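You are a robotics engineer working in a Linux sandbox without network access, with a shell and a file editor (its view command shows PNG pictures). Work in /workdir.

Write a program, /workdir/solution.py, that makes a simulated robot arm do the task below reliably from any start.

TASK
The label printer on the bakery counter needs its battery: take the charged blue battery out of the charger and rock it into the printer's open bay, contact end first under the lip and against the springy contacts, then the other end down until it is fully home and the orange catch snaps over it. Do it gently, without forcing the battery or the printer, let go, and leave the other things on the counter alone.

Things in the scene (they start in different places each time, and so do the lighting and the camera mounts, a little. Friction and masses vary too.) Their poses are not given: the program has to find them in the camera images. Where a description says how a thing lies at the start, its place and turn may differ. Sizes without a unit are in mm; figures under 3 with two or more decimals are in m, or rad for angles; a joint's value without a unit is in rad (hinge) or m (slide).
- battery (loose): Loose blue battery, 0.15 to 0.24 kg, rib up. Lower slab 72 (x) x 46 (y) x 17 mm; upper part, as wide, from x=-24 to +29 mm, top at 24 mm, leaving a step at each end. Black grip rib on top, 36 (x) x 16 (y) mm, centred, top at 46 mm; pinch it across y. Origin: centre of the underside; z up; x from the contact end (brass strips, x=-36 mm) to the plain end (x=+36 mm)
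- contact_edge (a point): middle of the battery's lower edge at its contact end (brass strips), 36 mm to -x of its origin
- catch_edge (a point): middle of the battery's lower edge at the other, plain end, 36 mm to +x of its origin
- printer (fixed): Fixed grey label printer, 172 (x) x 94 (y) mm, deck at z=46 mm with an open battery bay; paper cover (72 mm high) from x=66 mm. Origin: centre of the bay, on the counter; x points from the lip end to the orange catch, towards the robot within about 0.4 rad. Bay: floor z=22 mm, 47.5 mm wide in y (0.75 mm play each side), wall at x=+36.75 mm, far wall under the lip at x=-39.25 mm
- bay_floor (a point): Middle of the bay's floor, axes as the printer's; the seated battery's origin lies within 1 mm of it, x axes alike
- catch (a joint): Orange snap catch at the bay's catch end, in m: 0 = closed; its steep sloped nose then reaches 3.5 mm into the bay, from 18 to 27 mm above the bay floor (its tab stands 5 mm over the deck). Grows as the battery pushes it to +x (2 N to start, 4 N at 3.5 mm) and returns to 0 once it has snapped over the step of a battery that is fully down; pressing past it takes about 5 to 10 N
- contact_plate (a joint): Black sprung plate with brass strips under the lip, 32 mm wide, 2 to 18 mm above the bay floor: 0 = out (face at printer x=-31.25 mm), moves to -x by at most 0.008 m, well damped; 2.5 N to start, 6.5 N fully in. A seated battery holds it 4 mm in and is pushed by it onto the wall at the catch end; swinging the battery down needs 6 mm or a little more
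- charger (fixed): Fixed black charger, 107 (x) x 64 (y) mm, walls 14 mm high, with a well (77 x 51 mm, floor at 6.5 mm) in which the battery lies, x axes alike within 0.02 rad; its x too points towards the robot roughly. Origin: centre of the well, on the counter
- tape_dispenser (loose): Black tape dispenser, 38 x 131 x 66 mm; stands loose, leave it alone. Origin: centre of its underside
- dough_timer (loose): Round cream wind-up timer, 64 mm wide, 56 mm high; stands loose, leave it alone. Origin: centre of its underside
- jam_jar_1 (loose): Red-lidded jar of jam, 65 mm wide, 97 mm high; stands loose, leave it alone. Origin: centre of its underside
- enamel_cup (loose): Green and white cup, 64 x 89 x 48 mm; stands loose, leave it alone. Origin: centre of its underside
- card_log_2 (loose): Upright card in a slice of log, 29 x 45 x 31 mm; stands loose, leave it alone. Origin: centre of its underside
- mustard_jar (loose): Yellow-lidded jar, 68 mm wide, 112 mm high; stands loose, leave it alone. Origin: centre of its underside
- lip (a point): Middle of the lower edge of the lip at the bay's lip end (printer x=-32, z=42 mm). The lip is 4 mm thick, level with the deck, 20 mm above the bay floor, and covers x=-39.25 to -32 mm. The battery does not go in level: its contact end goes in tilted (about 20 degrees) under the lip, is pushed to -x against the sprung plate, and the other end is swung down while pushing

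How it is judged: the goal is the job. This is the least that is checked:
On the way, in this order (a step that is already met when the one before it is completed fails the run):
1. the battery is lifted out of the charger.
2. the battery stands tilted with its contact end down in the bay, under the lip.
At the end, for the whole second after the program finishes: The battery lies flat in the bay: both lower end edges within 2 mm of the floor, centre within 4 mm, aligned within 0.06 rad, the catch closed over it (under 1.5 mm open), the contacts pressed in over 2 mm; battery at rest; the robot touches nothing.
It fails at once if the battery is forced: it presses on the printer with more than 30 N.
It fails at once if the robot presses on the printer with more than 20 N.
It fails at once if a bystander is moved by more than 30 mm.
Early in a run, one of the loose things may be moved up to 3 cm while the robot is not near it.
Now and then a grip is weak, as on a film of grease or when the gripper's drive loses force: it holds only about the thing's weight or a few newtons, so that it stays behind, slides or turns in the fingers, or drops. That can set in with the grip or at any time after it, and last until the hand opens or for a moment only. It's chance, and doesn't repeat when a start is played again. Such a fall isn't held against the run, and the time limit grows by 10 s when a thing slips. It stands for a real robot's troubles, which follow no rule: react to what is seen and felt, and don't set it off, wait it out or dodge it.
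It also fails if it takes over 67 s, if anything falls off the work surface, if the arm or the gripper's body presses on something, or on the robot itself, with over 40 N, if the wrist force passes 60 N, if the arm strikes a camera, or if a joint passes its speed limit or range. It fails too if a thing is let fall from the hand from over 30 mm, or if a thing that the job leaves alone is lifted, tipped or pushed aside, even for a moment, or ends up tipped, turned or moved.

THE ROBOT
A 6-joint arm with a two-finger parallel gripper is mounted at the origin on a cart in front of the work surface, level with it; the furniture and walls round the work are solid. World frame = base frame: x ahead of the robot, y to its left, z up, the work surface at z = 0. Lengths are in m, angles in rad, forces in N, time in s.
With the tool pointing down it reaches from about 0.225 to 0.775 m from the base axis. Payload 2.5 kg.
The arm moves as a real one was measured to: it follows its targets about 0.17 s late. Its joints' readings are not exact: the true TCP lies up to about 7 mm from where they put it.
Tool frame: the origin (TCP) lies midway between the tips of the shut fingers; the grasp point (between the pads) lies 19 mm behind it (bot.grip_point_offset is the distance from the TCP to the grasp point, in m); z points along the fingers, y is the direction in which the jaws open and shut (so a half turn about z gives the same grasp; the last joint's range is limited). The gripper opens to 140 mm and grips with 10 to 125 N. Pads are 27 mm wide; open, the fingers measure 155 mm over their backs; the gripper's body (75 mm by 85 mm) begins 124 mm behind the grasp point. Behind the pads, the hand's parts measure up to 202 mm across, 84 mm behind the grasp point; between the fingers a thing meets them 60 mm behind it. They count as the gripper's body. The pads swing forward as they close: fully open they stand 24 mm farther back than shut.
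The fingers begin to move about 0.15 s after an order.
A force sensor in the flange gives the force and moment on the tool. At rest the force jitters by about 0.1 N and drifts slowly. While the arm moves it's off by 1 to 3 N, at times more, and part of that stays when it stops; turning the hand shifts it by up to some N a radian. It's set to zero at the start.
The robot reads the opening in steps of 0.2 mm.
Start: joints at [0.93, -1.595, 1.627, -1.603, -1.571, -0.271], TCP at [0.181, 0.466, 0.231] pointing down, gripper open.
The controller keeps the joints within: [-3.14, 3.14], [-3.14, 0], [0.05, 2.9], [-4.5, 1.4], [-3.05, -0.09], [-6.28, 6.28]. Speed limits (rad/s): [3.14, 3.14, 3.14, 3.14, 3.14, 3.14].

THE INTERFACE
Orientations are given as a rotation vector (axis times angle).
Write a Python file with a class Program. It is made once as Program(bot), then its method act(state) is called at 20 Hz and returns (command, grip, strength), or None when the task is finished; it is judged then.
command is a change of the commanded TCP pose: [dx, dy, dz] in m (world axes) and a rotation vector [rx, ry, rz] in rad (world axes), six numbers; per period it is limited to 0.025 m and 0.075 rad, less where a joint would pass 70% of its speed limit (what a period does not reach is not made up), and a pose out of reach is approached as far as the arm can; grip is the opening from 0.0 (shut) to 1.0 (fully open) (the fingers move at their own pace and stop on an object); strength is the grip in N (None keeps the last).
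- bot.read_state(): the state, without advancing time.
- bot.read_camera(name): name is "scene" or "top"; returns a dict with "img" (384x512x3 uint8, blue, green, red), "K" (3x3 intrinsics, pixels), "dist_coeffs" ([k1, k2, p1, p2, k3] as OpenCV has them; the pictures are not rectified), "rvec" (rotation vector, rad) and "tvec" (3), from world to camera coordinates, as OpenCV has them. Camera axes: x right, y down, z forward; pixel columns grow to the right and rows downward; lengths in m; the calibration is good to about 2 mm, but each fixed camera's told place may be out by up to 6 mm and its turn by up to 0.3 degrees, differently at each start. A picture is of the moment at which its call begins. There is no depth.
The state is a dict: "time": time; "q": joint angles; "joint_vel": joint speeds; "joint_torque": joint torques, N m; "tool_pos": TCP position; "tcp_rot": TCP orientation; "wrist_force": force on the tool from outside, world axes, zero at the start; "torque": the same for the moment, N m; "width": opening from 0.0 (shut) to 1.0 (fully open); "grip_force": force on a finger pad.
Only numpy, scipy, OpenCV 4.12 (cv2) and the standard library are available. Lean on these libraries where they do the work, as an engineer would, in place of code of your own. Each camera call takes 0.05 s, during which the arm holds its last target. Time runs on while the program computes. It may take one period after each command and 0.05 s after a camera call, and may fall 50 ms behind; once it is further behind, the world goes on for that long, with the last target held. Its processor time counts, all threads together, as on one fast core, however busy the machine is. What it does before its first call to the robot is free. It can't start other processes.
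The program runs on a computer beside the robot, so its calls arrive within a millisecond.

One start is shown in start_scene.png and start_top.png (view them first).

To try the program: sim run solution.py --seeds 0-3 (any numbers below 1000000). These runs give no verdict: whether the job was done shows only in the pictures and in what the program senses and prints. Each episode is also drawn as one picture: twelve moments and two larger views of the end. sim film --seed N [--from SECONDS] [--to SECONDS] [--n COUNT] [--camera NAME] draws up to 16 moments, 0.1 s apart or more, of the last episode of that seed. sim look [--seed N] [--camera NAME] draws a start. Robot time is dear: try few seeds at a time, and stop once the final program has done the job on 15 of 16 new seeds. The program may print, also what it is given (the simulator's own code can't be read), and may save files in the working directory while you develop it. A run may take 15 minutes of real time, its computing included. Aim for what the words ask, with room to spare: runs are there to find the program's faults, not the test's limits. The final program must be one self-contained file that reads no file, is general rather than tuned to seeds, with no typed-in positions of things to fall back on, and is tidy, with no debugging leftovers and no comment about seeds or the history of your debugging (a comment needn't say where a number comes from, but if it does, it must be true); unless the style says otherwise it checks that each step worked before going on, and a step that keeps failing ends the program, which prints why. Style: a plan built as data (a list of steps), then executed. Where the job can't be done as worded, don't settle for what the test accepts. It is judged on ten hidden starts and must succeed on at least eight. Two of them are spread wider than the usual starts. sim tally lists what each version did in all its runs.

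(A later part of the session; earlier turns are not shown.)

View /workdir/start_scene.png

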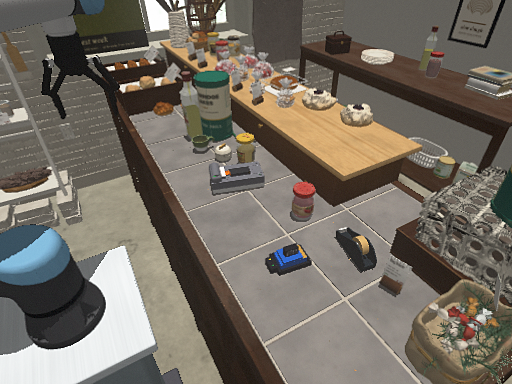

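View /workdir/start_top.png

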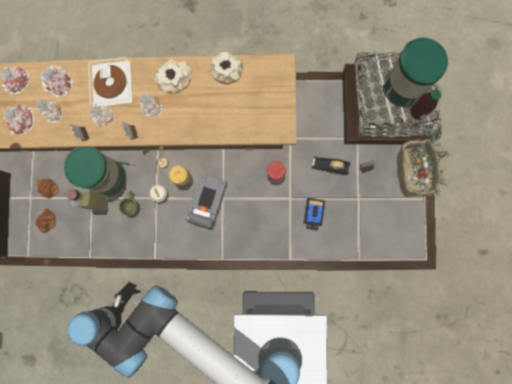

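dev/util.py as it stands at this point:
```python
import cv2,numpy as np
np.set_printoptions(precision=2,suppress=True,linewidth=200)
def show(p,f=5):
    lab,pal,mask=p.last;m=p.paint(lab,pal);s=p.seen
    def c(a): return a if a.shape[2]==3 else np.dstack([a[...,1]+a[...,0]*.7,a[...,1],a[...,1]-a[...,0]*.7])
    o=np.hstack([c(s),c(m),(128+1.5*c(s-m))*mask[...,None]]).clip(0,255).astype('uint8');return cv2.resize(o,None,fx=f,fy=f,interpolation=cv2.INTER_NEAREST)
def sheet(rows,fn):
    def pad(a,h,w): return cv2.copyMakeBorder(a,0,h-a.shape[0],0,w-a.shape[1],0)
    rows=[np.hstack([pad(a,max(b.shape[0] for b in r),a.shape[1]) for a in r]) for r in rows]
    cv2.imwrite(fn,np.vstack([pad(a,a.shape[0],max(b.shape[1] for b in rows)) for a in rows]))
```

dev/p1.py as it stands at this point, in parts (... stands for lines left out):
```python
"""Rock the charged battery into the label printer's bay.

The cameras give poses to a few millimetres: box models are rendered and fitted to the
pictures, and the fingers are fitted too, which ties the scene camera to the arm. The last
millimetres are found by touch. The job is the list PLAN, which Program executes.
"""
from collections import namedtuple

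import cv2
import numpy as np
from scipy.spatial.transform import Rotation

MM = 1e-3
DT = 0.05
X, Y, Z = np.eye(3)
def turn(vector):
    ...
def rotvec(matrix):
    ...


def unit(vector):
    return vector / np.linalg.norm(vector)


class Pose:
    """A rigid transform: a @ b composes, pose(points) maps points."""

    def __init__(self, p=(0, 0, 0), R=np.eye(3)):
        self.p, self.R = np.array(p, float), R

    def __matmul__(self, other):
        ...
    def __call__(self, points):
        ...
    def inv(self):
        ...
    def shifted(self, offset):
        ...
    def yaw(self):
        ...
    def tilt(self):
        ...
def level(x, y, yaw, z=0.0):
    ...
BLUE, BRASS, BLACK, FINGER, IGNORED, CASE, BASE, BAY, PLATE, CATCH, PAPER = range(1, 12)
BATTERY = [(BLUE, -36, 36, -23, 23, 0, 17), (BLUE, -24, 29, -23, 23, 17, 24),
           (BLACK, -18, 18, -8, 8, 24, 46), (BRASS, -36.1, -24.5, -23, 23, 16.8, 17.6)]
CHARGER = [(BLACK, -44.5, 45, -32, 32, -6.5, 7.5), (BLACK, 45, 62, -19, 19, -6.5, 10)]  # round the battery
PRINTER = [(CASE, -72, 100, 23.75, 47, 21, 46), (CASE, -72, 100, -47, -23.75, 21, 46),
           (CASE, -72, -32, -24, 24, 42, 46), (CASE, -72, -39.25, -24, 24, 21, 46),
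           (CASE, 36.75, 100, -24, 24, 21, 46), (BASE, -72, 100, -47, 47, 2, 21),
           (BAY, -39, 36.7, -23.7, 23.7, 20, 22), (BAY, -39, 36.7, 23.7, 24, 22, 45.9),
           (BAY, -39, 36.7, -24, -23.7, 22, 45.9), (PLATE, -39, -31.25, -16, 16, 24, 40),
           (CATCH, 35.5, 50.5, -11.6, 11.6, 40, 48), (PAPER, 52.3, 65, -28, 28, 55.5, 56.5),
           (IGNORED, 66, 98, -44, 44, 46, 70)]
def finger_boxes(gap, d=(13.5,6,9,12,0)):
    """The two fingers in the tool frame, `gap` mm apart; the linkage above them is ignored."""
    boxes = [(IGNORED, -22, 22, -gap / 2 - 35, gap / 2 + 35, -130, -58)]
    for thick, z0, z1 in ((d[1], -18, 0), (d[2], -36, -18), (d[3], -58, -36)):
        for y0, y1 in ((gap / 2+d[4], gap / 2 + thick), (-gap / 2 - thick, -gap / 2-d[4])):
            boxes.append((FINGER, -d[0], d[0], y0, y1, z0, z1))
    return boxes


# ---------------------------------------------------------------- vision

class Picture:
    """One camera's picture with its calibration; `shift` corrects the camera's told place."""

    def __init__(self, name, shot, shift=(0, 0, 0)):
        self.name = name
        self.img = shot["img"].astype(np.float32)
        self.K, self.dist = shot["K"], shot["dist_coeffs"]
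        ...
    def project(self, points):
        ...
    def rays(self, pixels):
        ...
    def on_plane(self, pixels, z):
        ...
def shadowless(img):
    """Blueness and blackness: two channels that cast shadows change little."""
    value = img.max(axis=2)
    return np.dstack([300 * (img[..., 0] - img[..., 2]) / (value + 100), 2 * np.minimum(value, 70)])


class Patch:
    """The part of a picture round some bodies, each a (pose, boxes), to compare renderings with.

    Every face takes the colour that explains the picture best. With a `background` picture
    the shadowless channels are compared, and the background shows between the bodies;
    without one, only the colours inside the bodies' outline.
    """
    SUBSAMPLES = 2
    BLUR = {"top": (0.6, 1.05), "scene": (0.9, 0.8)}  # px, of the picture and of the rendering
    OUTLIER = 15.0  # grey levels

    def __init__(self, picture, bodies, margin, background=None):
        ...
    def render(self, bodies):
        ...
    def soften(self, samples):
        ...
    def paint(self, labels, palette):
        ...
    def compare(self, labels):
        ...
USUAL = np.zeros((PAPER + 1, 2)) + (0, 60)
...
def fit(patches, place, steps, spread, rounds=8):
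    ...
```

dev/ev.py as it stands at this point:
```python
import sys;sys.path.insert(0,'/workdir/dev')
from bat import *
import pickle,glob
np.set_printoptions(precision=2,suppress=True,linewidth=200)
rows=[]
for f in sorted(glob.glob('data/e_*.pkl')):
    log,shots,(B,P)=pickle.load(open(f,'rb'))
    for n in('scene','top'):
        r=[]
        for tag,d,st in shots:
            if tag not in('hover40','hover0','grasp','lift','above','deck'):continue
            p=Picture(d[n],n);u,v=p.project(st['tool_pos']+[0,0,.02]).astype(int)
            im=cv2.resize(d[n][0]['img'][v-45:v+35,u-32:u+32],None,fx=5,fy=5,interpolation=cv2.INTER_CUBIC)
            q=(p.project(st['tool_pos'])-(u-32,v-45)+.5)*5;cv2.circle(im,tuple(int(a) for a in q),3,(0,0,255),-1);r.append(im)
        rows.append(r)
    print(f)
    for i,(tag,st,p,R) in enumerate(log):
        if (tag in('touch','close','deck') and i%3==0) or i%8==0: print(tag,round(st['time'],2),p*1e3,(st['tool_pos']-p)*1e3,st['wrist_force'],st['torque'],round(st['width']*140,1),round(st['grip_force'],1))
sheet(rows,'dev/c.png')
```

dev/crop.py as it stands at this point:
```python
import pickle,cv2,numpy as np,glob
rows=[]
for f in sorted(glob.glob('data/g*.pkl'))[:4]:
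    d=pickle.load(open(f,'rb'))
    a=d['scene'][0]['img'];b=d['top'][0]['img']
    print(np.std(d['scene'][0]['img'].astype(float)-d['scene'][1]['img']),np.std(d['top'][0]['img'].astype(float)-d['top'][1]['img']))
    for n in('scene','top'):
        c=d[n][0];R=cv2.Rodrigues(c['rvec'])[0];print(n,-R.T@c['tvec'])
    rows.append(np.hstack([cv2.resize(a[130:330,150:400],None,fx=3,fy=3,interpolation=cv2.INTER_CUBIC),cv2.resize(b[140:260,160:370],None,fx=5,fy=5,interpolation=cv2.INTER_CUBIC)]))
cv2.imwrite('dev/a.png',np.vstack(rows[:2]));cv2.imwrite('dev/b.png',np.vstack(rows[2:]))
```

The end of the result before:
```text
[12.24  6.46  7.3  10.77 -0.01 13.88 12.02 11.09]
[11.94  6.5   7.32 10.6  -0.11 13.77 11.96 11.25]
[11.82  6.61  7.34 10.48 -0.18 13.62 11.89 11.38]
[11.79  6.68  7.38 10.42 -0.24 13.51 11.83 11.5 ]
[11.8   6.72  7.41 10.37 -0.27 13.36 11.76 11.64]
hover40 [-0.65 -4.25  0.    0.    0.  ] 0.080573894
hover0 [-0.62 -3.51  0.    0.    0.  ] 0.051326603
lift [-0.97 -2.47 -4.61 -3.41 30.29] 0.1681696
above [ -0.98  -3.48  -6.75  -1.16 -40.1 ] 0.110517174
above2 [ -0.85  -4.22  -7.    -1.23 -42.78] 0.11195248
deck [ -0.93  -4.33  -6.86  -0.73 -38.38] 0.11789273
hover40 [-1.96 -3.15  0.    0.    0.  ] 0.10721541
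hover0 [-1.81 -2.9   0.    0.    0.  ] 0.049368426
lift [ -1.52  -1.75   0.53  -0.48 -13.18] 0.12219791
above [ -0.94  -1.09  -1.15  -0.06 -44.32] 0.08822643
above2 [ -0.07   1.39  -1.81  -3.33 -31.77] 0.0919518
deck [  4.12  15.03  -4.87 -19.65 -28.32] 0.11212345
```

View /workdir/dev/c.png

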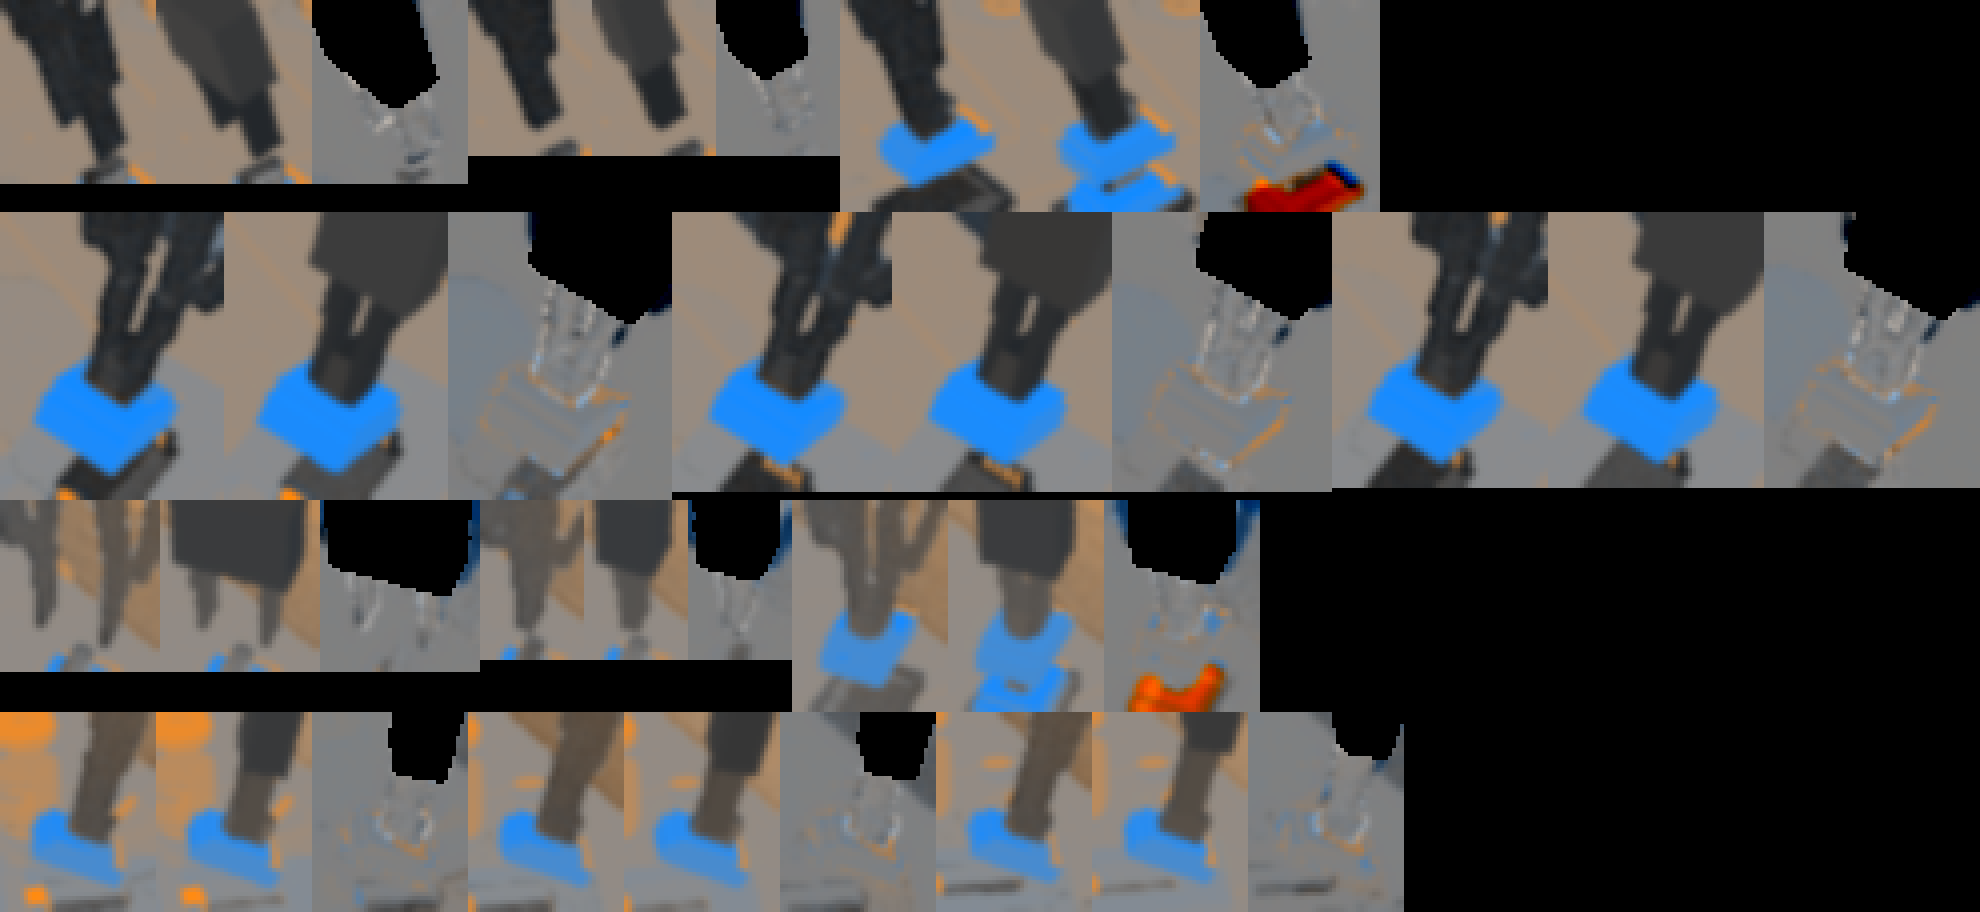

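```bash
cd /workdir; cat > solution.py <<'E'
"""Rock the charged battery into the label printer's bay.

The cameras give poses to a few millimetres: box models are rendered and fitted to the
pictures. The fingers are fitted too, which ties the scene camera to the arm. The last
millimetres are found by touch. The job is the list PLAN, which Program executes.
"""
from collections import Counter, namedtuple

import cv2
import numpy as np
from scipy.spatial.transform import Rotation

MM = 1e-3
DT = 0.05
X, Y, Z = np.eye(3)


class Fault(Exception):
    """A step did not work."""


# ---------------------------------------------------------------- poses

def turn(vector):
    return Rotation.from_rotvec(vector).as_matrix()


def rotvec(matrix):
    return Rotation.from_matrix(matrix).as_rotvec()


def unit(vector):
    return vector / np.linalg.norm(vector)


class Pose:
    """A rigid transform: a @ b composes, pose(points) maps points."""

    def __init__(self, p=(0, 0, 0), R=np.eye(3)):
        self.p, self.R = np.array(p, float), R

    def __matmul__(self, other):
        return Pose(self(other.p), self.R @ other.R)

    def __call__(self, points):
        return np.asarray(points) @ self.R.T + self.p

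    def inv(self):
        return Pose(-self.R.T @ self.p, self.R.T)

    def shifted(self, offset):
        return Pose(self.p + offset, self.R)

    def turned(self, vector, pivot):
        """Turned by a rotation vector about a pivot, both in the pose's own frame."""
        return self @ Pose(pivot, turn(vector)) @ Pose(-np.asarray(pivot))

    @property
    def yaw(self):
        return np.arctan2(self.R[1, 0], self.R[0, 0])

    @property
    def tilt(self):
        """The angle by which the x axis points upwards."""
        return np.arcsin(np.clip(self.R[2, 0], -1, 1))


def level(x, y, yaw, z=0.0):
    return Pose((x, y, z), turn(yaw * Z))


# ---------------------------------------------------------------- the things

# Battery frame.
HALF_LENGTH, HALF_WIDTH, SLAB_HEIGHT = 36 * MM, 23 * MM, 17 * MM
CONTACT_EDGE = -HALF_LENGTH * X
BODY_CENTRE, RIB_CENTRE = 13 * MM * Z, 35 * MM * Z
WELL_FLOOR = 6.5 * MM
BATTERY_WEIGHT = 2.0

# Printer frame.
DECK, BAY_FLOOR, BAY_SIDE = 46 * MM, 22 * MM, 23.75 * MM
LIP_EDGE, END_STOP = -32 * MM, -39.25 * MM
SPRING_FORCE = 6.5
SHELF = Pose((-50 * MM, 0, DECK))  # the flat deck behind the lip, where a battery can be laid down

# The hand leans towards the plain end, so that it is near upright all through the swing.
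LEAN = 0.2
GRASP = Pose(29 * MM * Z, turn(LEAN * Y) @ np.diag([-1.0, 1.0, -1.0]))  # TCP in the battery frame
TIPS_TOUCH = 26 * MM  # TCP height in that frame at which the parted tips meet the battery's top
FULL_GAP, APPROACH_GAP, PRESS_GAP = 140 * MM, 36 * MM, 25 * MM
GRIP_FORCE = 90.0
STIFFNESS = 10 / MM  # N/m of the hand against the printer
TRAVEL_HEIGHT = 0.16  # of the TCP; the held battery then clears the tallest jar

# Entry: the tilted battery passes between the lip and the catch with its contact edge here.
ENTRY_X, ENTRY_TILT = -21.5 * MM, np.radians(28)
PROBE_ROLL = 0.2
FLOOR_GAP, STOP_GAP = 0.7 * MM, 0.8 * MM

# Box models. A box is (material, x0, x1, y0, y1, z0, z1) in mm; material 0 is the background.
BLUE, BRASS, BLACK, FINGER, IGNORED, CASE, BASE, BAY, PLATE, CATCH, PAPER = range(1, 12)

BATTERY = [(BLUE, -36, 36, -23, 23, 0, 17), (BLUE, -24, 29, -23, 23, 17, 24),
           (BLACK, -18, 18, -8, 8, 24, 46), (BRASS, -36.1, -24.5, -23, 23, 16.8, 17.6)]
CHARGER = [(BLACK, -44.5, 45, -32, 32, -6.5, 7.5),  # in the frame of the battery lying in it
           (BLACK, 45, 62, -19, 19, -6.5, 10)]
PRINTER = [(CASE, -72, 100, 23.75, 47, 21, 46), (CASE, -72, 100, -47, -23.75, 21, 46),
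           (CASE, -72, -32, -24, 24, 42, 46), (CASE, -72, -39.25, -24, 24, 21, 46),
           (CASE, 36.75, 100, -24, 24, 21, 46), (BASE, -72, 100, -47, 47, 2, 21),
           (BAY, -39, 36.7, -23.7, 23.7, 20, 22), (BAY, -39, 36.7, 23.7, 24, 22, 45.9),
           (BAY, -39, 36.7, -24, -23.7, 22, 45.9), (PLATE, -39, -31.25, -16, 16, 24, 40),
           (CATCH, 35.5, 50.5, -11.6, 11.6, 40, 48), (PAPER, 52.3, 65, -28, 28, 55.5, 56.5),
           (IGNORED, 66, 98, -44, 44, 46, 70)]


def finger_boxes(gap):
    """Both fingers in the tool frame; the linkage behind them is ignored."""
    inner = gap / MM / 2
    tip = -(inner / 18) ** 2  # the tips swing back as the hand opens
    boxes = [(IGNORED, -17, 17, -inner - 20, inner + 20, -130, -66)]
    for thickness, z0, z1 in ((6.7, -18, tip), (7.4, -40, -18), (10.4, -66, -40)):
        boxes += [(FINGER, -12, 12, inner, inner + thickness, z0, z1),
                  (FINGER, -12, 12, -inner - thickness, -inner, z0, z1)]
    return boxes


def standing(x, y, z, tilt, roll=0.0):
    """The battery's pose in the printer frame with the middle of its contact edge at x, y, z."""
    return Pose((x, y, z), turn(roll * X) @ turn(-tilt * Y)) @ Pose(-CONTACT_EDGE)


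def leaning(nose_x, tilt):
    """The battery just off the bay's floor with the top edge of its contact end at nose_x."""
    return standing(nose_x + SLAB_HEIGHT * np.sin(tilt), 0, BAY_FLOOR + FLOOR_GAP, tilt)


# ---------------------------------------------------------------- vision

class Picture:
    """One camera's picture with its calibration; `shift` corrects the camera's told place."""

    def __init__(self, name, shot, shift=(0, 0, 0)):
        self.name = name
        self.img = shot["img"].astype(np.float32)
        self.K, self.dist = shot["K"], shot["dist_coeffs"]
        self.pose = Pose(shot["tvec"], turn(shot["rvec"])).inv().shifted(shift)

    def project(self, points):
        local = self.pose.inv()(np.reshape(points, (-1, 3)))
        return cv2.projectPoints(local, np.zeros(3), np.zeros(3), self.K, self.dist)[0][:, 0]

    def rays(self, pixels):
        pixels = np.reshape(pixels, (-1, 1, 2)).astype(float)
        flat = cv2.undistortPoints(pixels, self.K, self.dist)[:, 0]
        return np.c_[flat, np.ones(len(flat))] @ self.pose.R.T

    def on_plane(self, pixels, z):
        rays = self.rays(pixels)
        return self.pose.p + rays * ((z - self.pose.p[2]) / rays[:, 2:])

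    def across(self, point):
        """Two unit vectors square to the line of sight to a point."""
        ray = unit(point - self.pose.p)
        sideways = unit(np.cross(ray, Z))
        return np.array([sideways, np.cross(sideways, ray)])

    def blue(self):
        """Mask of the battery's blue, which is deeper than that of the arm's caps."""
        b, g, r = cv2.split(self.img)
        return (b - r > 35) & (b - r > 0.45 * b) & (b - g > 0.26 * b)


def shadowless(img):
    """Blueness and brightness up to a dark grey: two channels that shadows change little."""
    value = img.max(axis=2)
    return np.dstack([300 * (img[..., 0] - img[..., 2]) / (value + 100), 2 * np.minimum(value, 70)])


SHADOWLESS_COLOURS = np.tile([0.0, 60.0], (PAPER + 1, 1))
SHADOWLESS_COLOURS[[BLUE, BRASS]] = (140, 140), (-110, 140)

Match = namedtuple("Match", "palette used residual weight inside")


class Patch:
    """The part of a picture round some bodies, each a (pose, boxes), to compare renderings with.

    Every face takes the colour that explains the picture best. With a `background` image the
    shadowless channels are compared, and the background shows between the bodies and where
    `screens` hide them; without one, the colours inside the bodies' outline are compared.
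    """
    SUBSAMPLES = 2
    BLUR = {"top": (0.6, 1.05), "scene": (0.9, 0.8)}  # px, of the picture and of the rendering
    OUTLIER = 15.0  # grey levels

    def __init__(self, picture, bodies, margin, background=None, screens=()):
        corners = [pose(MM * np.array([x, y, z])) for pose, boxes in bodies for b in boxes
                   if b[0] != IGNORED for x in b[1:3] for y in b[3:5] for z in b[5:7]]
        pixels = picture.project(corners)
        limit = np.array(picture.img.shape[1::-1])
        lo = np.clip(pixels.min(0).astype(int) - margin, 0, limit - 8)
        hi = np.clip(pixels.max(0).astype(int) + margin + 1, lo + 8, limit)
        window = np.s_[lo[1]:hi[1], lo[0]:hi[0]]
        self.size = tuple(int(n) for n in hi - lo)
        blur, self.blur = self.BLUR[picture.name]
        seen, self.back = picture.img[window], None
        if background is not None:
            seen = shadowless(seen)
            self.back = cv2.GaussianBlur(shadowless(background[window]), (0, 0), blur)
        self.seen = cv2.GaussianBlur(seen, (0, 0), blur)
        grid = np.dstack(np.meshgrid(*[np.arange(self.SUBSAMPLES * n) for n in self.size]))
        self.shape = grid.shape[:2]
        samples = lo - 0.5 + (grid + np.random.default_rng(0).random(grid.shape)) / self.SUBSAMPLES
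        self.rays = picture.rays(samples).T.astype(np.float32)
        self.eye = picture.pose.p
        self.horizon = np.full(self.rays.shape[1], np.inf, np.float32)
        self.horizon = self.cast(screens)[1]

    def cast(self, bodies):
        """Label and depth of each sample; a label is 3 * material + the axis of the face hit."""
        depth = self.horizon.copy()
        labels = np.zeros(len(depth), np.uint8)
        for pose, boxes in bodies:
            eye = pose.inv()(self.eye)
            inverse = 1 / (pose.R.T.astype(np.float32) @ self.rays + 1e-12)
            for material, *extent in boxes:
                slab = (MM * np.reshape(extent, (3, 2)) - eye[:, None]).astype(np.float32)
                t0, t1 = slab[:, :1] * inverse, slab[:, 1:] * inverse
                entries = np.minimum(t0, t1)
                entry = entries.max(0)
                hit = (entry < np.maximum(t0, t1).min(0)) & (entry < depth)
                depth[hit] = entry[hit]
                labels[hit] = 3 * material + entries[:, hit].argmax(0)
        return labels.reshape(self.shape), depth

    def soften(self, samples):
        pixels = cv2.resize(samples.astype(np.float32), self.size, interpolation=cv2.INTER_AREA)
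        return cv2.GaussianBlur(pixels, (0, 0), self.blur)

    def paint(self, labels, palette):
        painted = self.soften(palette[labels])
        if self.back is not None:
            painted += self.soften(labels == 0)[..., None] * self.back
        return painted

    def render(self, bodies, palette):
        return self.paint(self.cast(bodies)[0], palette)

    def match(self, bodies):
        """Choose the faces' colours by reweighted least squares, and see what is left over."""
        labels = self.cast(bodies)[0]
        skipped = labels // 3 == IGNORED
        faces = np.union1d(labels, [3 * BLACK])
        if self.back is None:
            skipped |= labels == 0
            usual, trust = np.full((len(faces), 3), 128.0), 0.02
        else:
            faces = faces[faces > 0]
            usual, trust = SHADOWLESS_COLOURS[faces // 3], 2.0
        used = self.soften(skipped) < 0.15
        palette = np.zeros((3 * PAPER + 3, self.seen.shape[2]), np.float32)
        target = (self.seen - self.paint(labels, palette))[used]
        cover = np.stack([self.soften(labels == face)[used] for face in faces], 1)
        weight = np.ones(len(target))
        for _ in range(3):
            weighted = cover.T * weight
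            palette[faces] = np.linalg.solve(weighted @ cover + trust * np.eye(len(faces)),
                                             weighted @ target + trust * usual)
            residual = target - cover @ palette[faces]
            weight = 1 / (1 + (residual ** 2).mean(1) / self.OUTLIER ** 2)
        return Match(palette, used, residual, weight, cover.sum(1))


def cost(patches, bodies):
    """Robust mean error over whole patches: ranks guesses against each other."""
    return sum(-np.log(patch.match(bodies).weight).mean() for patch in patches)


def fit(patches, place, steps, spread, rounds=8, start=None):
    """Robust Gauss-Newton fit of the bodies place(x) to the patches.

    `steps` are changes of x that move the rendering by about a pixel; `spread` is the standard
    deviation of x about 0 before looking. Returns x and the bodies' misfit, from 0 to 1.
    """
    steps = np.array(steps, float)
    x = np.zeros(len(steps)) if start is None else np.array(start, float)
    for n in range(rounds):
        hessian = np.diag((steps / spread) ** 2)
        gradient = -hessian @ (x / steps)
        h = 1.0 if n < rounds / 2 else 0.5
        pairs = [(place(x + h * e), place(x - h * e)) for e in np.diag(steps)]
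        misfit = 0.0
        for patch in patches:
            m = patch.match(place(x))
            jacobian = np.stack([(patch.render(a, m.palette) - patch.render(b, m.palette))[m.used].ravel()
                                 for a, b in pairs]) / (2 * h)
            weighted = jacobian * np.repeat(m.weight, m.residual.shape[1]) / 50.0 ** 2
            hessian += weighted @ jacobian.T
            gradient += weighted @ m.residual.ravel()
            misfit += (1 - m.weight @ m.inside / (m.inside.sum() + 1e-9)) / len(patches)
        x += steps * np.clip(1.3 * np.linalg.solve(hessian, gradient), -2, 2)
    return x, misfit


def fit_level(picture, boxes, guess, search=0.0):
    """Refine the place and turn of a level body, first trying places up to `search` away."""
    def place(x):
        return [(guess @ level(*x), boxes)]

    patches = [Patch(picture, place((0, 0, 0)), 10 if search else 4)]
    offsets = np.linspace(-search, search, 7 if search else 1)
    start = min(((x, y, 0) for x in offsets for y in offsets), key=lambda x: cost(patches, place(x)))
    x, misfit = fit(patches, place, (2 * MM, 2 * MM, 0.03), (0.03, 0.03, 0.3), 10, start)
    return place(x)[0][0], misfit


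def within_reach(points):
    return (points[:, 0] > 0.25) & (np.hypot(points[:, 0], points[:, 1]) < 0.85)


def spot_printer(top):
    """Rough printer pose: match a drawing of the bay, catch and paper to the rectified deck plane."""
    def channels(img):
        return np.dstack([img.mean(2), img[..., 2] - img[..., 0]])

    pitch, half, centre = 4 * MM, 12, 18 * MM
    xs, ys = np.meshgrid(np.arange(0.25, 0.85, pitch), np.arange(-0.65, 0.65, pitch))
    pixels = top.project(np.dstack([xs, ys, np.full_like(xs, DECK)])).reshape(*xs.shape, 2)
    plan = channels(cv2.remap(top.img, pixels.astype(np.float32), None, cv2.INTER_LINEAR))
    u, v = np.meshgrid(*2 * [np.arange(-half, half + 1) * pitch])
    found = []
    for yaw in np.pi + np.arange(-1.5, 1.51, 0.1):
        x = (np.cos(yaw) * u + np.sin(yaw) * v + centre) / MM
        y = abs(np.cos(yaw) * v - np.sin(yaw) * u) / MM
        drawing = np.full((*u.shape, 3), 150, np.float32)
        drawing[(x > -32) & (x < 37) & (y < 24)] = 50
        drawing[(x > 34) & (x < 51) & (y < 12)] = 70, 130, 235
        drawing[(x > 51) & (x < 65) & (y < 28)] = 235
        drawing = channels(cv2.GaussianBlur(drawing, (0, 0), 0.8))
        _, score, _, (i, j) = cv2.minMaxLoc(cv2.matchTemplate(plan, drawing, cv2.TM_CCOEFF_NORMED))
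        found.append((score, xs[0, i + half], ys[j + half, 0], yaw))
    score, *place = max(found)
    if score < 0.6:
        raise Fault("no printer in sight")
    return level(*place) @ Pose(-centre * X)


def spot_blue(picture, z):
    """Where the middle of the largest blue patch within reach is, if it is at height z."""
    mask = cv2.morphologyEx(picture.blue().astype(np.uint8), cv2.MORPH_CLOSE, np.ones((5, 5)))
    _, _, stats, centres = cv2.connectedComponentsWithStats(mask)
    points = picture.on_plane(centres, z)
    areas = stats[:, cv2.CC_STAT_AREA] * within_reach(points)
    areas[0] = 0
    if areas.max() < 20:
        raise Fault(f"the {picture.name} camera does not see the battery")
    return points[areas.argmax()]


def spot_charged_battery(top):
    """Rough pose of the battery in the charger."""
    x, y, _ = spot_blue(top, 0.03)
    guesses = [level(x, y, yaw, WELL_FLOOR) @ Pose(-6 * MM * X) for yaw in np.pi + np.arange(-1.5, 1.51, 0.15)]
    patches = [Patch(top, [(guess, BATTERY) for guess in guesses], 6)]
    return min(guesses, key=lambda guess: cost(patches, [(guess, BATTERY + CHARGER)]))


def find_fixture(pictures, boxes, guess):
    """A level body's pose by the top camera, and how far off the scene camera sees it (or None)."""
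    pose, misfit = fit_level(pictures["top"], boxes, guess)
    if misfit > 0.5:
        raise Fault("the top picture does not fit the model")
    other, misfit = fit_level(pictures["scene"], boxes, pose, search=15 * MM)
    twist = (pose.inv() @ other).yaw
    if misfit > 0.45 or abs(twist) > 0.04:
        return pose, None
    return pose @ level(0, 0, twist / 2), other.p - pose.p


def find_loose_battery(pictures, backgrounds, screens):
    """The battery's pose, however it lies."""
    eyes = [picture.pose.p for picture in pictures.values()]
    squares = [picture.across(spot_blue(picture, 0.03)) for picture in pictures.values()]
    middle = np.linalg.lstsq(np.vstack(squares), np.concatenate([s @ e for s, e in zip(squares, eyes)]))[0]
    lies = [0 * X, -0.4 * Y, 0.4 * Y, 0.4 * X, -0.4 * X, np.pi * X] + [np.pi / 2 * a for a in (X, -X, Y, -Y)]
    guesses = [Pose(middle - 6 * MM * Z, turn(yaw * Z) @ turn(lie)) @ Pose(-BODY_CENTRE)
               for lie in lies for yaw in np.arange(16) * np.pi / 8]
    extent = [(Pose(middle), [(BLUE, -42, 42, -42, 42, -25, 30)])]
    patches = [Patch(picture, extent, 2, backgrounds[name], screens) for name, picture in pictures.items()]

    def rank(poses):
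        return sorted(poses, key=lambda pose: cost(patches, [(pose, BATTERY)]))

    def refine(guess, rounds):
        def place(x):
            return [(guess.shifted(x[:3]).turned(x[3:], BODY_CENTRE), BATTERY)]
        x, _ = fit(patches, place, [2 * MM] * 3 + [0.07] * 3, [0.02] * 3 + [0.5] * 3, rounds)
        return place(x)[0][0]

    return refine(rank([refine(guess, 4) for guess in rank(guesses)[:8]])[0], 8)


# ---------------------------------------------------------------- the arm

class Arm:
    """Motions, as generators that set `target`, `gap` and yield once per control period."""

    def __init__(self, state):
        self.state = state
        self.target = self.sent = self.tcp
        self.gap = FULL_GAP
        self.zero = state["wrist_force"]
        self.holding = False

    @property
    def tcp(self):
        return Pose(self.state["tool_pos"], turn(self.state["tcp_rot"]))

    @property
    def force(self):
        return self.state["wrist_force"] - self.zero

    @property
    def width(self):
        return self.state["width"] * FULL_GAP

    def command(self):
        change = np.r_[self.target.p - self.sent.p, rotvec(self.target.R @ self.sent.R.T)]
        self.sent = self.target
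        return change, self.gap / FULL_GAP, GRIP_FORCE

    def tick(self):
        yield
        if self.holding and self.width < 5 * MM:
            self.holding = False
            raise Fault("the battery slipped out of the fingers")

    def wait(self, seconds):
        for _ in range(round(seconds / DT)):
            yield from self.tick()

    def mean_force(self, periods=4):
        total = np.zeros(3)
        for _ in range(periods):
            yield from self.tick()
            total += self.force
        return total / periods

    def tare(self):
        """Let the arm come to rest and take the force there as zero."""
        yield from self.wait(0.25)
        self.zero = self.zero + (yield from self.mean_force())

    def move(self, goal, speed=0.35, spin=0.9, limit=20.0):
        """A smooth straight move; it stops if the force changes by more than `limit`."""
        start, force = self.target, self.force
        shift, swing = goal.p - start.p, rotvec(goal.R @ start.R.T)
        distance = np.linalg.norm(shift)
        seconds = max(1.5 * distance / speed, 1.5 * np.linalg.norm(swing) / spin, 2 * np.sqrt(distance), DT)
        for s in np.linspace(0, 1, int(seconds / DT) + 2)[1:]:
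            s = s * s * (3 - 2 * s)
            self.target = Pose(start.p + s * shift, turn(s * swing) @ start.R)
            yield from self.tick()
            if np.linalg.norm(self.force - force) > limit:
                self.target = self.tcp
                raise Fault("the hand ran into something")

    def touch(self, direction, reach, speed=6 * MM, force=2.5):
        """Advance until resisted by `force`, and stop there.

        Returns the TCP pose at which the contact began, or None if there is none within `reach`.
        """
        for _ in range(int((reach / speed + 0.2) / DT)):
            self.target = self.target.shifted(direction * speed * DT)
            yield from self.tick()
            resistance = -self.force @ direction
            if resistance > force:
                lag = (self.target.p - self.tcp.p) @ direction
                self.target = self.target.shifted(-direction * lag)
                return self.target.shifted(-direction * resistance / STIFFNESS)
        return None


# ---------------------------------------------------------------- the steps

class Job:
    """What is known about the things, and the steps that act on them.

    `seen_...` poses are where the scene camera puts things; adding `offset` gives where the
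    arm's readings put them. A Kalman filter refines `offset` by sight and by touch.
    """

    def __init__(self, bot):
        self.bot = bot
        self.arm = Arm(bot.read_state())
        self.shifts = {"scene": np.zeros(3), "top": np.zeros(3)}
        self.backgrounds = {}
        self.seen_printer = self.seen_charger = self.seen_battery = None
        self.offset, self.doubt = np.zeros(3), np.zeros((3, 3))
        self.grasp = GRASP
        self.printer = None  # by the arm's readings, while the battery is held at it

    def picture(self, name):
        return Picture(name, self.bot.read_camera(name), self.shifts[name])

    def pictures(self):
        return {name: self.picture(name) for name in self.shifts}

    def learn_offset(self, directions, values, sigma):
        """Take in a measurement of directions @ offset."""
        H = np.atleast_2d(directions)
        gain = self.doubt @ H.T @ np.linalg.inv(H @ self.doubt @ H.T + sigma ** 2 * np.eye(len(H)))
        self.offset = self.offset + gain @ (values - H @ self.offset)
        self.doubt = self.doubt - gain @ H @ self.doubt

    def doubt_offset(self):
        """The offset differs a little from place to place."""
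        self.doubt = self.doubt + np.diag([3 * MM, 3 * MM, 1.5 * MM]) ** 2

    @property
    def battery(self):
        return self.seen_battery.shifted(self.offset)

    @property
    def held(self):
        """The pose the held battery is sent to, in the printer frame."""
        return self.printer.inv() @ self.arm.target @ self.grasp.inv()

    def tcp_for(self, battery_in_printer):
        return self.printer @ battery_in_printer @ self.grasp

    def in_bay(self):
        """Was the battery last seen with its contact end down between the bay's walls?"""
        pose = self.seen_printer.inv() @ self.seen_battery
        x, y, z = pose(CONTACT_EDGE)
        return (END_STOP - 4 * MM < x < 0 and abs(y) < 6 * MM and z < BAY_FLOOR + 8 * MM
                and abs(pose.yaw) < 0.15 and abs(pose.R[2, 1]) < 0.2)

    def outside_bay(self):
        return not self.in_bay()

    def seated(self):
        pose = self.seen_printer.inv() @ self.seen_battery
        return self.in_bay() and abs(pose.tilt) < 0.07 and abs(pose.p[0]) < 4 * MM

    def glide(self, path, seconds, free):
        """Take the held battery along path(0..1) in the printer frame.

        Along each of the printer's axes the hand gives way to any force beyond `free`, and
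        slows down meanwhile. What it gives corrects the printer's place.
        """
        arm, origin, s = self.arm, self.printer.p, 0.0
        for _ in range(int((seconds + 3) / DT)):
            force = self.printer.R.T @ arm.force
            excess = force - np.clip(force, -np.array(free), free)
            self.printer = self.printer.shifted(self.printer.R @ excess * 3 * DT / STIFFNESS)
            s += DT / seconds * np.clip(1 - np.linalg.norm(excess) / 3, 0, 1)
            arm.target = self.tcp_for(path(min(s, 1.0)))
            yield from arm.tick()
            if s >= 1:
                return
            if np.linalg.norm(force) > 20 or np.linalg.norm(self.printer.p - origin) > 5 * MM:
                break
        raise Fault("the battery's way is blocked")

    def glide_to(self, goal, seconds, free):
        start = self.held
        swing = rotvec(goal.R @ start.R.T)
        edge, shift = start(CONTACT_EDGE), goal(CONTACT_EDGE) - start(CONTACT_EDGE)
        yield from self.glide(lambda s: Pose(edge + s * shift, turn(s * swing) @ start.R) @ Pose(-CONTACT_EDGE),
                              seconds, free)

    def feel(self, direction, reach, what, force=2.5):
        """Touch along a printer axis; returns the middle of the contact edge at the contact."""
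        contact = yield from self.arm.touch(self.printer.R @ direction, reach, force=force)
        if contact is None:
            raise Fault(f"the battery did not meet {what}")
        return (self.printer.inv() @ contact @ self.grasp.inv())(CONTACT_EDGE)

    def correct_printer(self, shift):
        self.printer = self.printer @ Pose(shift)

    # -- looking

    def survey(self):
        self.arm.gap = APPROACH_GAP
        yield from self.arm.tick()
        pictures = self.pictures()
        top = pictures["top"]
        found = [find_fixture(pictures, PRINTER, spot_printer(top)),
                 find_fixture(pictures, BATTERY + CHARGER, spot_charged_battery(top))]
        gaps = [gap for _, gap in found if gap is not None]
        if not gaps:
            raise Fault("the two cameras do not agree")
        usual = np.mean(gaps, axis=0)
        self.seen_printer, self.seen_charger = (pose.shifted(usual if gap is None else gap) for pose, gap in found)
        self.seen_battery = self.seen_charger
        self.shifts["top"] = usual
        self.offset, self.doubt = -usual / 2, np.diag([3 * MM] * 3) ** 2
        for name, picture in self.pictures().items():
            outline = picture.project(self.seen_battery(MM * np.array(
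                [(x, y, z) for x in (-38, 38) for y in (-25, 25) for z in (7, 22)])))
            cv2.fillConvexPoly(picture.img, cv2.convexHull(outline.round().astype(np.int32)), (30, 30, 30))
            self.backgrounds[name] = picture.img
        print("DBG survey", self.seen_printer.p, self.seen_printer.yaw, self.seen_charger.p, self.seen_charger.yaw, [g * 1e3 for g in gaps])

    def stand_back(self):
        """Take the hand up and out of both cameras' way."""
        arm = self.arm
        arm.gap = APPROACH_GAP
        yield from arm.move(arm.target.shifted(-0.03 * arm.target.R[:, 2]), speed=0.1, limit=30)
        yield from arm.move(arm.target.shifted(max(0, TRAVEL_HEIGHT - arm.target.p[2]) * Z))
        aside = (0.34, np.clip(arm.target.p[1] + 0.15, 0.05, 0.35), TRAVEL_HEIGHT + 0.04)
        yield from arm.move(Pose(aside, turn(np.pi * Z) @ GRASP.R), speed=0.45)
        yield from arm.wait(0.2)

    def find_battery(self):
        yield from self.arm.tick()
        screens = [(self.seen_printer, PRINTER), (self.seen_charger, CHARGER)]
        pose = find_loose_battery(self.pictures(), self.backgrounds, screens)
        print("DBG found", pose.p, pose.yaw, pose.R[2], "in printer", (self.seen_printer.inv() @ pose).p * 1e3, (self.seen_printer.inv() @ pose).yaw)
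        for support in (0, WELL_FLOOR, DECK):
            if pose.R[2, 2] > np.cos(0.08) and abs(pose.p[2] - support) < 3.2 * MM:
                pose = level(*pose.p[:2], pose.yaw, support)
        self.seen_battery = pose

    def confirm(self):
        if not self.seated():
            raise Fault("the battery does not lie flat in the bay")
        yield from self.arm.tick()

    # -- picking up

    def reach(self):
        if self.battery.R[2, 2] < np.cos(0.8):
            raise Fault("the battery does not lie rib up")
        arm = self.arm
        arm.gap = APPROACH_GAP
        hover = self.battery @ GRASP.shifted(0.045 * Z)
        yield from arm.move(hover.shifted(max(0, TRAVEL_HEIGHT + 0.02 - hover.p[2]) * Z), speed=0.45)
        yield from arm.move(hover)
        yield from arm.tare()

    def sight_fingers(self):
        """Measure the offset across the line of sight, and check that the battery has not moved."""
        yield from self.arm.tick()
        scene, tcp = self.picture("scene"), self.arm.tcp
        guess, boxes = tcp.shifted(-self.offset), finger_boxes(self.arm.width)
        across = scene.across(guess.p)

        def place(x):
            return [(guess.shifted(x @ across), boxes), (self.seen_battery, BATTERY)]

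        screens = [(self.seen_printer, PRINTER), (self.seen_charger, CHARGER)]
        patches = [Patch(scene, place(np.zeros(2)), 6, self.backgrounds["scene"], screens)]
        tries = np.arange(-12, 13, 4) * MM
        start = min((np.array([u, v]) for u in tries for v in tries), key=lambda x: cost(patches, place(x)))
        x, misfit = fit(patches, place, [2 * MM] * 2, 6 * MM, start=start)
        print("DBG fingers", x * 1e3, misfit)
        if misfit > 0.5:
            raise Fault("the fingers and the battery do not look as expected")
        self.doubt_offset()
        self.learn_offset(across, across @ self.offset - x, 0.7 * MM)

    def feel_battery(self):
        """Lower the parted fingers round the rib until their tips touch the battery's top."""
        arm, normal = self.arm, self.battery.R[:, 2]
        yield from arm.move(self.battery @ GRASP.shifted(0.024 * Z))
        yield from arm.move(self.battery @ GRASP.shifted(0.005 * Z), speed=0.04, limit=5)
        yield from arm.wait(0.2)
        contact = yield from arm.touch(-normal, 16 * MM, speed=8 * MM)
        if contact is None:
            raise Fault("the fingertips did not meet the battery")
        self.learn_offset(normal, normal @ (contact.p - self.seen_battery.p) - TIPS_TOUCH, 0.4 * MM)
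        print("DBG offset", self.offset * 1e3)

    def grip(self):
        arm = self.arm
        yield from arm.move(arm.target.shifted(2 * MM * self.battery.R[:, 2]))
        yield from arm.move(self.battery @ GRASP)
        yield from arm.wait(0.1)
        arm.gap = 0.0
        jaws = arm.target.R[:, 1]
        for _ in range(16):
            side = arm.force @ jaws
            arm.target = arm.target.shifted(jaws * (side - np.clip(side, -1, 1)) * 4 * DT / STIFFNESS)
            yield from arm.tick()
        print("DBG grip", arm.width, arm.state["grip_force"], arm.force, (arm.target.p - (self.battery @ GRASP).p) * 1e3)
        if not 6 * MM < arm.width < 20 * MM:
            raise Fault("the fingers did not close on the rib")
        arm.holding, self.grasp = True, GRASP
        arm.zero = arm.zero - BATTERY_WEIGHT * Z
        self.printer = self.seen_printer.shifted(self.offset)

    def lift(self):
        arm = self.arm
        yield from arm.move(arm.target.shifted(0.025 * Z), speed=0.05, limit=12)
        yield from arm.move(arm.target.shifted((TRAVEL_HEIGHT - arm.target.p[2]) * Z), speed=0.2)

    def carry(self):
        goal = self.tcp_for(standing(ENTRY_X, 0, DECK + 0.018, ENTRY_TILT))
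        yield from self.arm.move(goal.shifted((TRAVEL_HEIGHT - goal.p[2]) * Z), speed=0.3, spin=0.7)
        yield from self.arm.move(goal, speed=0.15)
        yield from self.arm.wait(0.35)

    def sight_battery(self):
        """Measure the offset at the printer, and check how the battery sits in the fingers."""
        yield from self.arm.tick()
        scene, tcp = self.picture("scene"), self.arm.tcp
        guess, boxes = tcp.shifted(-self.offset), finger_boxes(self.arm.width + MM)
        across = scene.across(guess.p)

        def in_hand(x):
            return (GRASP.inv() @ Pose((x[2], 0, x[3]))).turned(x[4] * Y, RIB_CENTRE)

        def place(x):
            hand = guess.shifted(x[:2] @ across)
            return [(hand, boxes), (hand @ in_hand(x), BATTERY)]

        patches = [Patch(scene, place(np.zeros(5)), 8, self.backgrounds["scene"])]
        starts = [np.array([0, 0, 0, slide, twist]) for slide in (0, -6 * MM, -12 * MM)
                  for twist in (0, -0.2, 0.2, -0.4, 0.4, 0.6)]
        start = min(starts, key=lambda x: cost(patches, place(x)))
        x, misfit = fit(patches, place, [2 * MM] * 4 + [0.05], [3 * MM] * 2 + [2 * MM] * 2 + [0.2], 10, start)
        print("DBG inhand", x * 1e3, misfit, self.arm.state["grip_force"])
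        if np.hypot(x[2], x[3]) > 4.5 * MM or abs(x[4]) > 0.12 or misfit > 0.5:
            self.grasp = in_hand(x).inv()
            raise Fault("the battery has shifted in the fingers")
        centre = place(x)[1][0](BODY_CENTRE)
        self.doubt_offset()
        self.learn_offset(across, across @ ((tcp @ GRASP.inv())(BODY_CENTRE) - centre), 0.7 * MM)
        self.printer = self.seen_printer.shifted(self.offset)
        print("DBG offset", self.offset * 1e3)

    # -- putting in

    def feel_walls(self):
        """Rolled, one corner of the battery fits the bay easily; touch both side walls with it."""
        arm = self.arm
        yield from arm.move(self.tcp_for(standing(ENTRY_X, 7 * MM, DECK + 2 * MM, ENTRY_TILT, PROBE_ROLL)),
                            speed=0.04, spin=0.4, limit=5)
        yield from arm.tare()
        first = yield from self.feel(-Z, 11 * MM, "the bay's rim")
        yield from arm.move(arm.target.shifted(1.2 * MM * Z))
        yield from arm.wait(0.15)
        second = yield from self.feel(-Y, 15 * MM, "the bay's side wall")
        up, side = turn(PROBE_ROLL * X) @ Z, turn(PROBE_ROLL * X) @ Y
        error = (up * (up @ (first - (0, BAY_SIDE, DECK)))
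                 + side * (side @ (second - (0, -BAY_SIDE, DECK)) - HALF_WIDTH))
        print("DBG walls", error * 1e3)
        if np.linalg.norm(error) > 7 * MM:
            raise Fault("the bay's walls are not where they were seen")
        self.correct_printer(error)

    def enter(self):
        yield from self.glide_to(standing(ENTRY_X, 0, DECK - 3 * MM, ENTRY_TILT), 1.0, free=(4, 3, 4))
        yield from self.glide_to(standing(ENTRY_X, 0, BAY_FLOOR + 3 * MM, ENTRY_TILT), 1.2, free=(3, 2.5, 5))

    def feel_floor(self):
        yield from self.arm.wait(0.15)
        edge = yield from self.feel(-Z, 6 * MM, "the bay's floor", force=3.5)
        print("DBG floor", (edge[2] - BAY_FLOOR) * 1e3)
        self.correct_printer((edge[2] - BAY_FLOOR) * Z)

    def take_over(self):
        """A battery gripped where it stands in the bay shows where the floor and the walls are."""
        _, y, z = self.held(CONTACT_EDGE)
        self.correct_printer((0, y, z - BAY_FLOOR))
        yield from self.arm.tick()

    def push_in(self):
        """Push the contact end under the lip until the sprung plate bottoms out."""
        tilt = self.held.tilt
        nose = self.held(CONTACT_EDGE + SLAB_HEIGHT * Z)[0]
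        goal = min(nose, END_STOP + 5 * MM)
        yield from self.glide_to(leaning(nose, tilt), 0.2, free=(12, 3, 12))
        yield from self.glide_to(leaning(goal, tilt), DT + (nose - goal) / 0.012, free=(9, 3, 6))
        edge = yield from self.feel(-X, 11 * MM, "the contacts' end stop", force=SPRING_FORCE + 4)
        error = edge[0] - SLAB_HEIGHT * np.sin(tilt) - END_STOP - SPRING_FORCE / STIFFNESS
        print("DBG stop", error * 1e3, self.printer.R.T @ self.arm.force)
        self.correct_printer(error * X)

    def swing_down(self):
        """Swing the plain end down about the contact end, which keeps the plate pressed in."""
        tilt, nose = self.held.tilt, END_STOP + STOP_GAP
        yield from self.glide_to(leaning(nose, tilt), 0.2, free=(16, 3, 10))
        try:
            yield from self.glide(lambda s: leaning(nose, (1 - s) * tilt), DT + abs(tilt) / 0.16, free=(10, 3, 9))
        except Fault:
            if not self.arm.holding or self.held.tilt > 0.15:
                raise
        yield from self.glide_to(leaning(END_STOP + 3 * MM, self.held.tilt), 0.4, free=(10, 4, 12))

    def let_go(self):
        self.arm.holding = False
        self.arm.gap = PRESS_GAP
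        yield from self.arm.wait(0.2)
        yield from self.arm.tare()

    def press_home(self):
        """Press on the battery's top with the fingertips: it is home if it stops at the deck's height."""
        contact = yield from self.arm.touch(-Z, 10 * MM, speed=5 * MM, force=9)
        height = None if contact is None else self.printer.inv()(contact.p)[2] - BAY_FLOOR - TIPS_TOUCH
        print("DBG press", height and height * 1e3)
        if height is None or height > 3 * MM:
            raise Fault("the battery did not go fully down")

    # -- getting out of trouble

    def lay_on_deck(self):
        if self.arm.holding:
            yield from self.arm.move(self.arm.target.shifted(0.02 * Z), speed=0.1)
            yield from self.arm.move(self.tcp_for(SHELF.shifted(0.015 * Z)), speed=0.1, limit=6)

    def set_down(self):
        if self.arm.holding:
            yield from self.arm.tare()
            yield from self.arm.touch(-Z, 0.04, speed=10 * MM, force=3)


# ---------------------------------------------------------------- the plan

# `rescue` lists the steps to take if the step fails; the plan then starts over.
# A step with an `only_if` is skipped while that does not hold.
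Step = namedtuple("Step", "name action rescue only_if", defaults=(None, None))

LOOK_AGAIN = [Step("stand back", Job.stand_back), Step("find the battery", Job.find_battery)]
LET_GO = [Step("let go", Job.let_go)] + LOOK_AGAIN
PUT_BACK = [Step("set the battery down", Job.set_down)] + LET_GO
PUT_ASIDE = [Step("lay the battery on the deck", Job.lay_on_deck)] + PUT_BACK

PLAN = [
    Step("survey the counter", Job.survey, [], lambda job: job.seen_printer is None),
    Step("reach over the battery", Job.reach, LOOK_AGAIN),
    Step("sight the fingers", Job.sight_fingers, LOOK_AGAIN),
    Step("feel the battery's top", Job.feel_battery, LOOK_AGAIN),
    Step("grip the rib", Job.grip, LET_GO),
    Step("lift the battery", Job.lift, PUT_BACK, Job.outside_bay),
    Step("carry it to the printer", Job.carry, PUT_ASIDE, Job.outside_bay),
    Step("sight the battery", Job.sight_battery, PUT_ASIDE, Job.outside_bay),
    Step("feel the bay's walls", Job.feel_walls, PUT_ASIDE, Job.outside_bay),
    Step("lower the contact end into the bay", Job.enter, LET_GO, Job.outside_bay),
    Step("feel the bay's floor", Job.feel_floor, LET_GO, Job.outside_bay),
    Step("take over in the bay", Job.take_over, LET_GO, Job.in_bay),
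    Step("push it under the lip", Job.push_in, LET_GO),
    Step("swing it down", Job.swing_down, LET_GO),
    Step("let go", Job.let_go, LOOK_AGAIN),
    Step("press it home", Job.press_home, LOOK_AGAIN),
    Step("stand back", Job.stand_back, LOOK_AGAIN),
    Step("find the battery", Job.find_battery, LOOK_AGAIN),
    Step("confirm that it is seated", Job.confirm, []),
]
TRIES = 3


class Program:
    def __init__(self, bot):
        self.job = Job(bot)
        self.routine = self.execute()

    def act(self, state):
        self.job.arm.state = state
        try:
            next(self.routine)
        except StopIteration:
            return None
        return self.job.arm.command()

    def execute(self):
        """Work through the plan; after a fault, take that step's rescue and start over."""
        agenda, failures = list(PLAN), Counter()
        while agenda:
            step = agenda.pop(0)
            if step.only_if and not step.only_if(self.job):
                continue
            self.step = step.name  # DBG
            try:
                yield from step.action(self.job)
            except Fault as fault:
                failures[step.name] += 1
                print(f"{self.job.arm.state['time']:.1f} s: could not {step.name}: {fault}")
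                if failures[step.name] >= TRIES:
                    print(f"Giving up after {TRIES} tries.")
                    return
                agenda = (LET_GO if step.rescue is None else step.rescue) + PLAN
        print("The battery is seated.")
E
cat > dev/t3.py <<'E'
import sys;sys.path.insert(0,'/workdir');sys.path.insert(0,'/workdir/dev')
from solution import *;from util import *
import pickle,glob,time
for f in sorted(glob.glob('data/g*.pkl')):
    d=pickle.load(open(f,'rb'));P={n:Picture(n,d[n][0]) for n in('scene','top')}
    for M,sp in((PRINTER,spot_printer),(BATTERY+CHARGER,spot_charged_battery)):
        t=time.process_time();g=sp(P['top']);t1=time.process_time();a,m=fit_level(P['top'],M,g);b,m2=fit_level(P['scene'],M,a,.015)
        print(g.p*1e3,round(g.yaw,3),a.p*1e3,(b.p-a.p)*1e3,round(a.yaw,4),round(b.yaw,4),round(m,2),round(m2,2),round(t1-t,2),round(time.process_time()-t1,2))
    print(spot_blue(P['scene'],.03))
E
OMP_NUM_THREADS=1 python3 dev/t3.py
```

```text
[ 547.91 -156.2     0.  ] -3.042 [ 546.88 -155.3     0.  ] [-1.19  6.2   0.  ] -3.0792 -3.0734 0.13 0.09 0.17 0.88
[532.29 206.89   6.5 ] 2.692 [534.85 206.65   6.5 ] [-1.53  3.74  0.  ] 2.6846 2.6948 0.15 0.14 0.03 0.19
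[0.52 0.19 0.03]
[ 482.58 -270.99    0.  ] -2.742 [ 484.73 -270.89    0.  ] [  5.82 -10.2    0.  ] -2.7836 -2.7823 0.07 0.08 0.16 1.15
[450.27 153.85   6.5 ] -2.842 [453.46 155.01   6.5 ] [  6.11 -10.05   0.  ] -2.9596 -2.9457 0.14 0.22 0.03 0.21
[0.45 0.12 0.03]
[562.58 210.99   0.  ] 2.742 [561.61 210.32   0.  ] [-2.09  3.87  0.  ] 2.7506 2.7407 0.07 0.07 0.15 0.43
[642.01 -23.23   6.5 ] -2.542 [646.79 -22.08   6.5 ] [-1.65  1.45  0.  ] -2.5658 -2.5673 0.14 0.12 0.03 0.18
[ 0.63 -0.04  0.03]
[559.2  136.68   0.  ] 2.842 [558.39 137.35   0.  ] [-8.37  1.08  0.  ] 2.817 2.8175 0.13 0.11 0.14 0.44
[ 465.83 -228.34    6.5 ] 2.842 [ 470.43 -231.53    6.5 ] [-8.89  1.45  0.  ] 2.816 2.8006 0.23 0.36 0.03 0.22
[ 0.45 -0.24  0.03]
```

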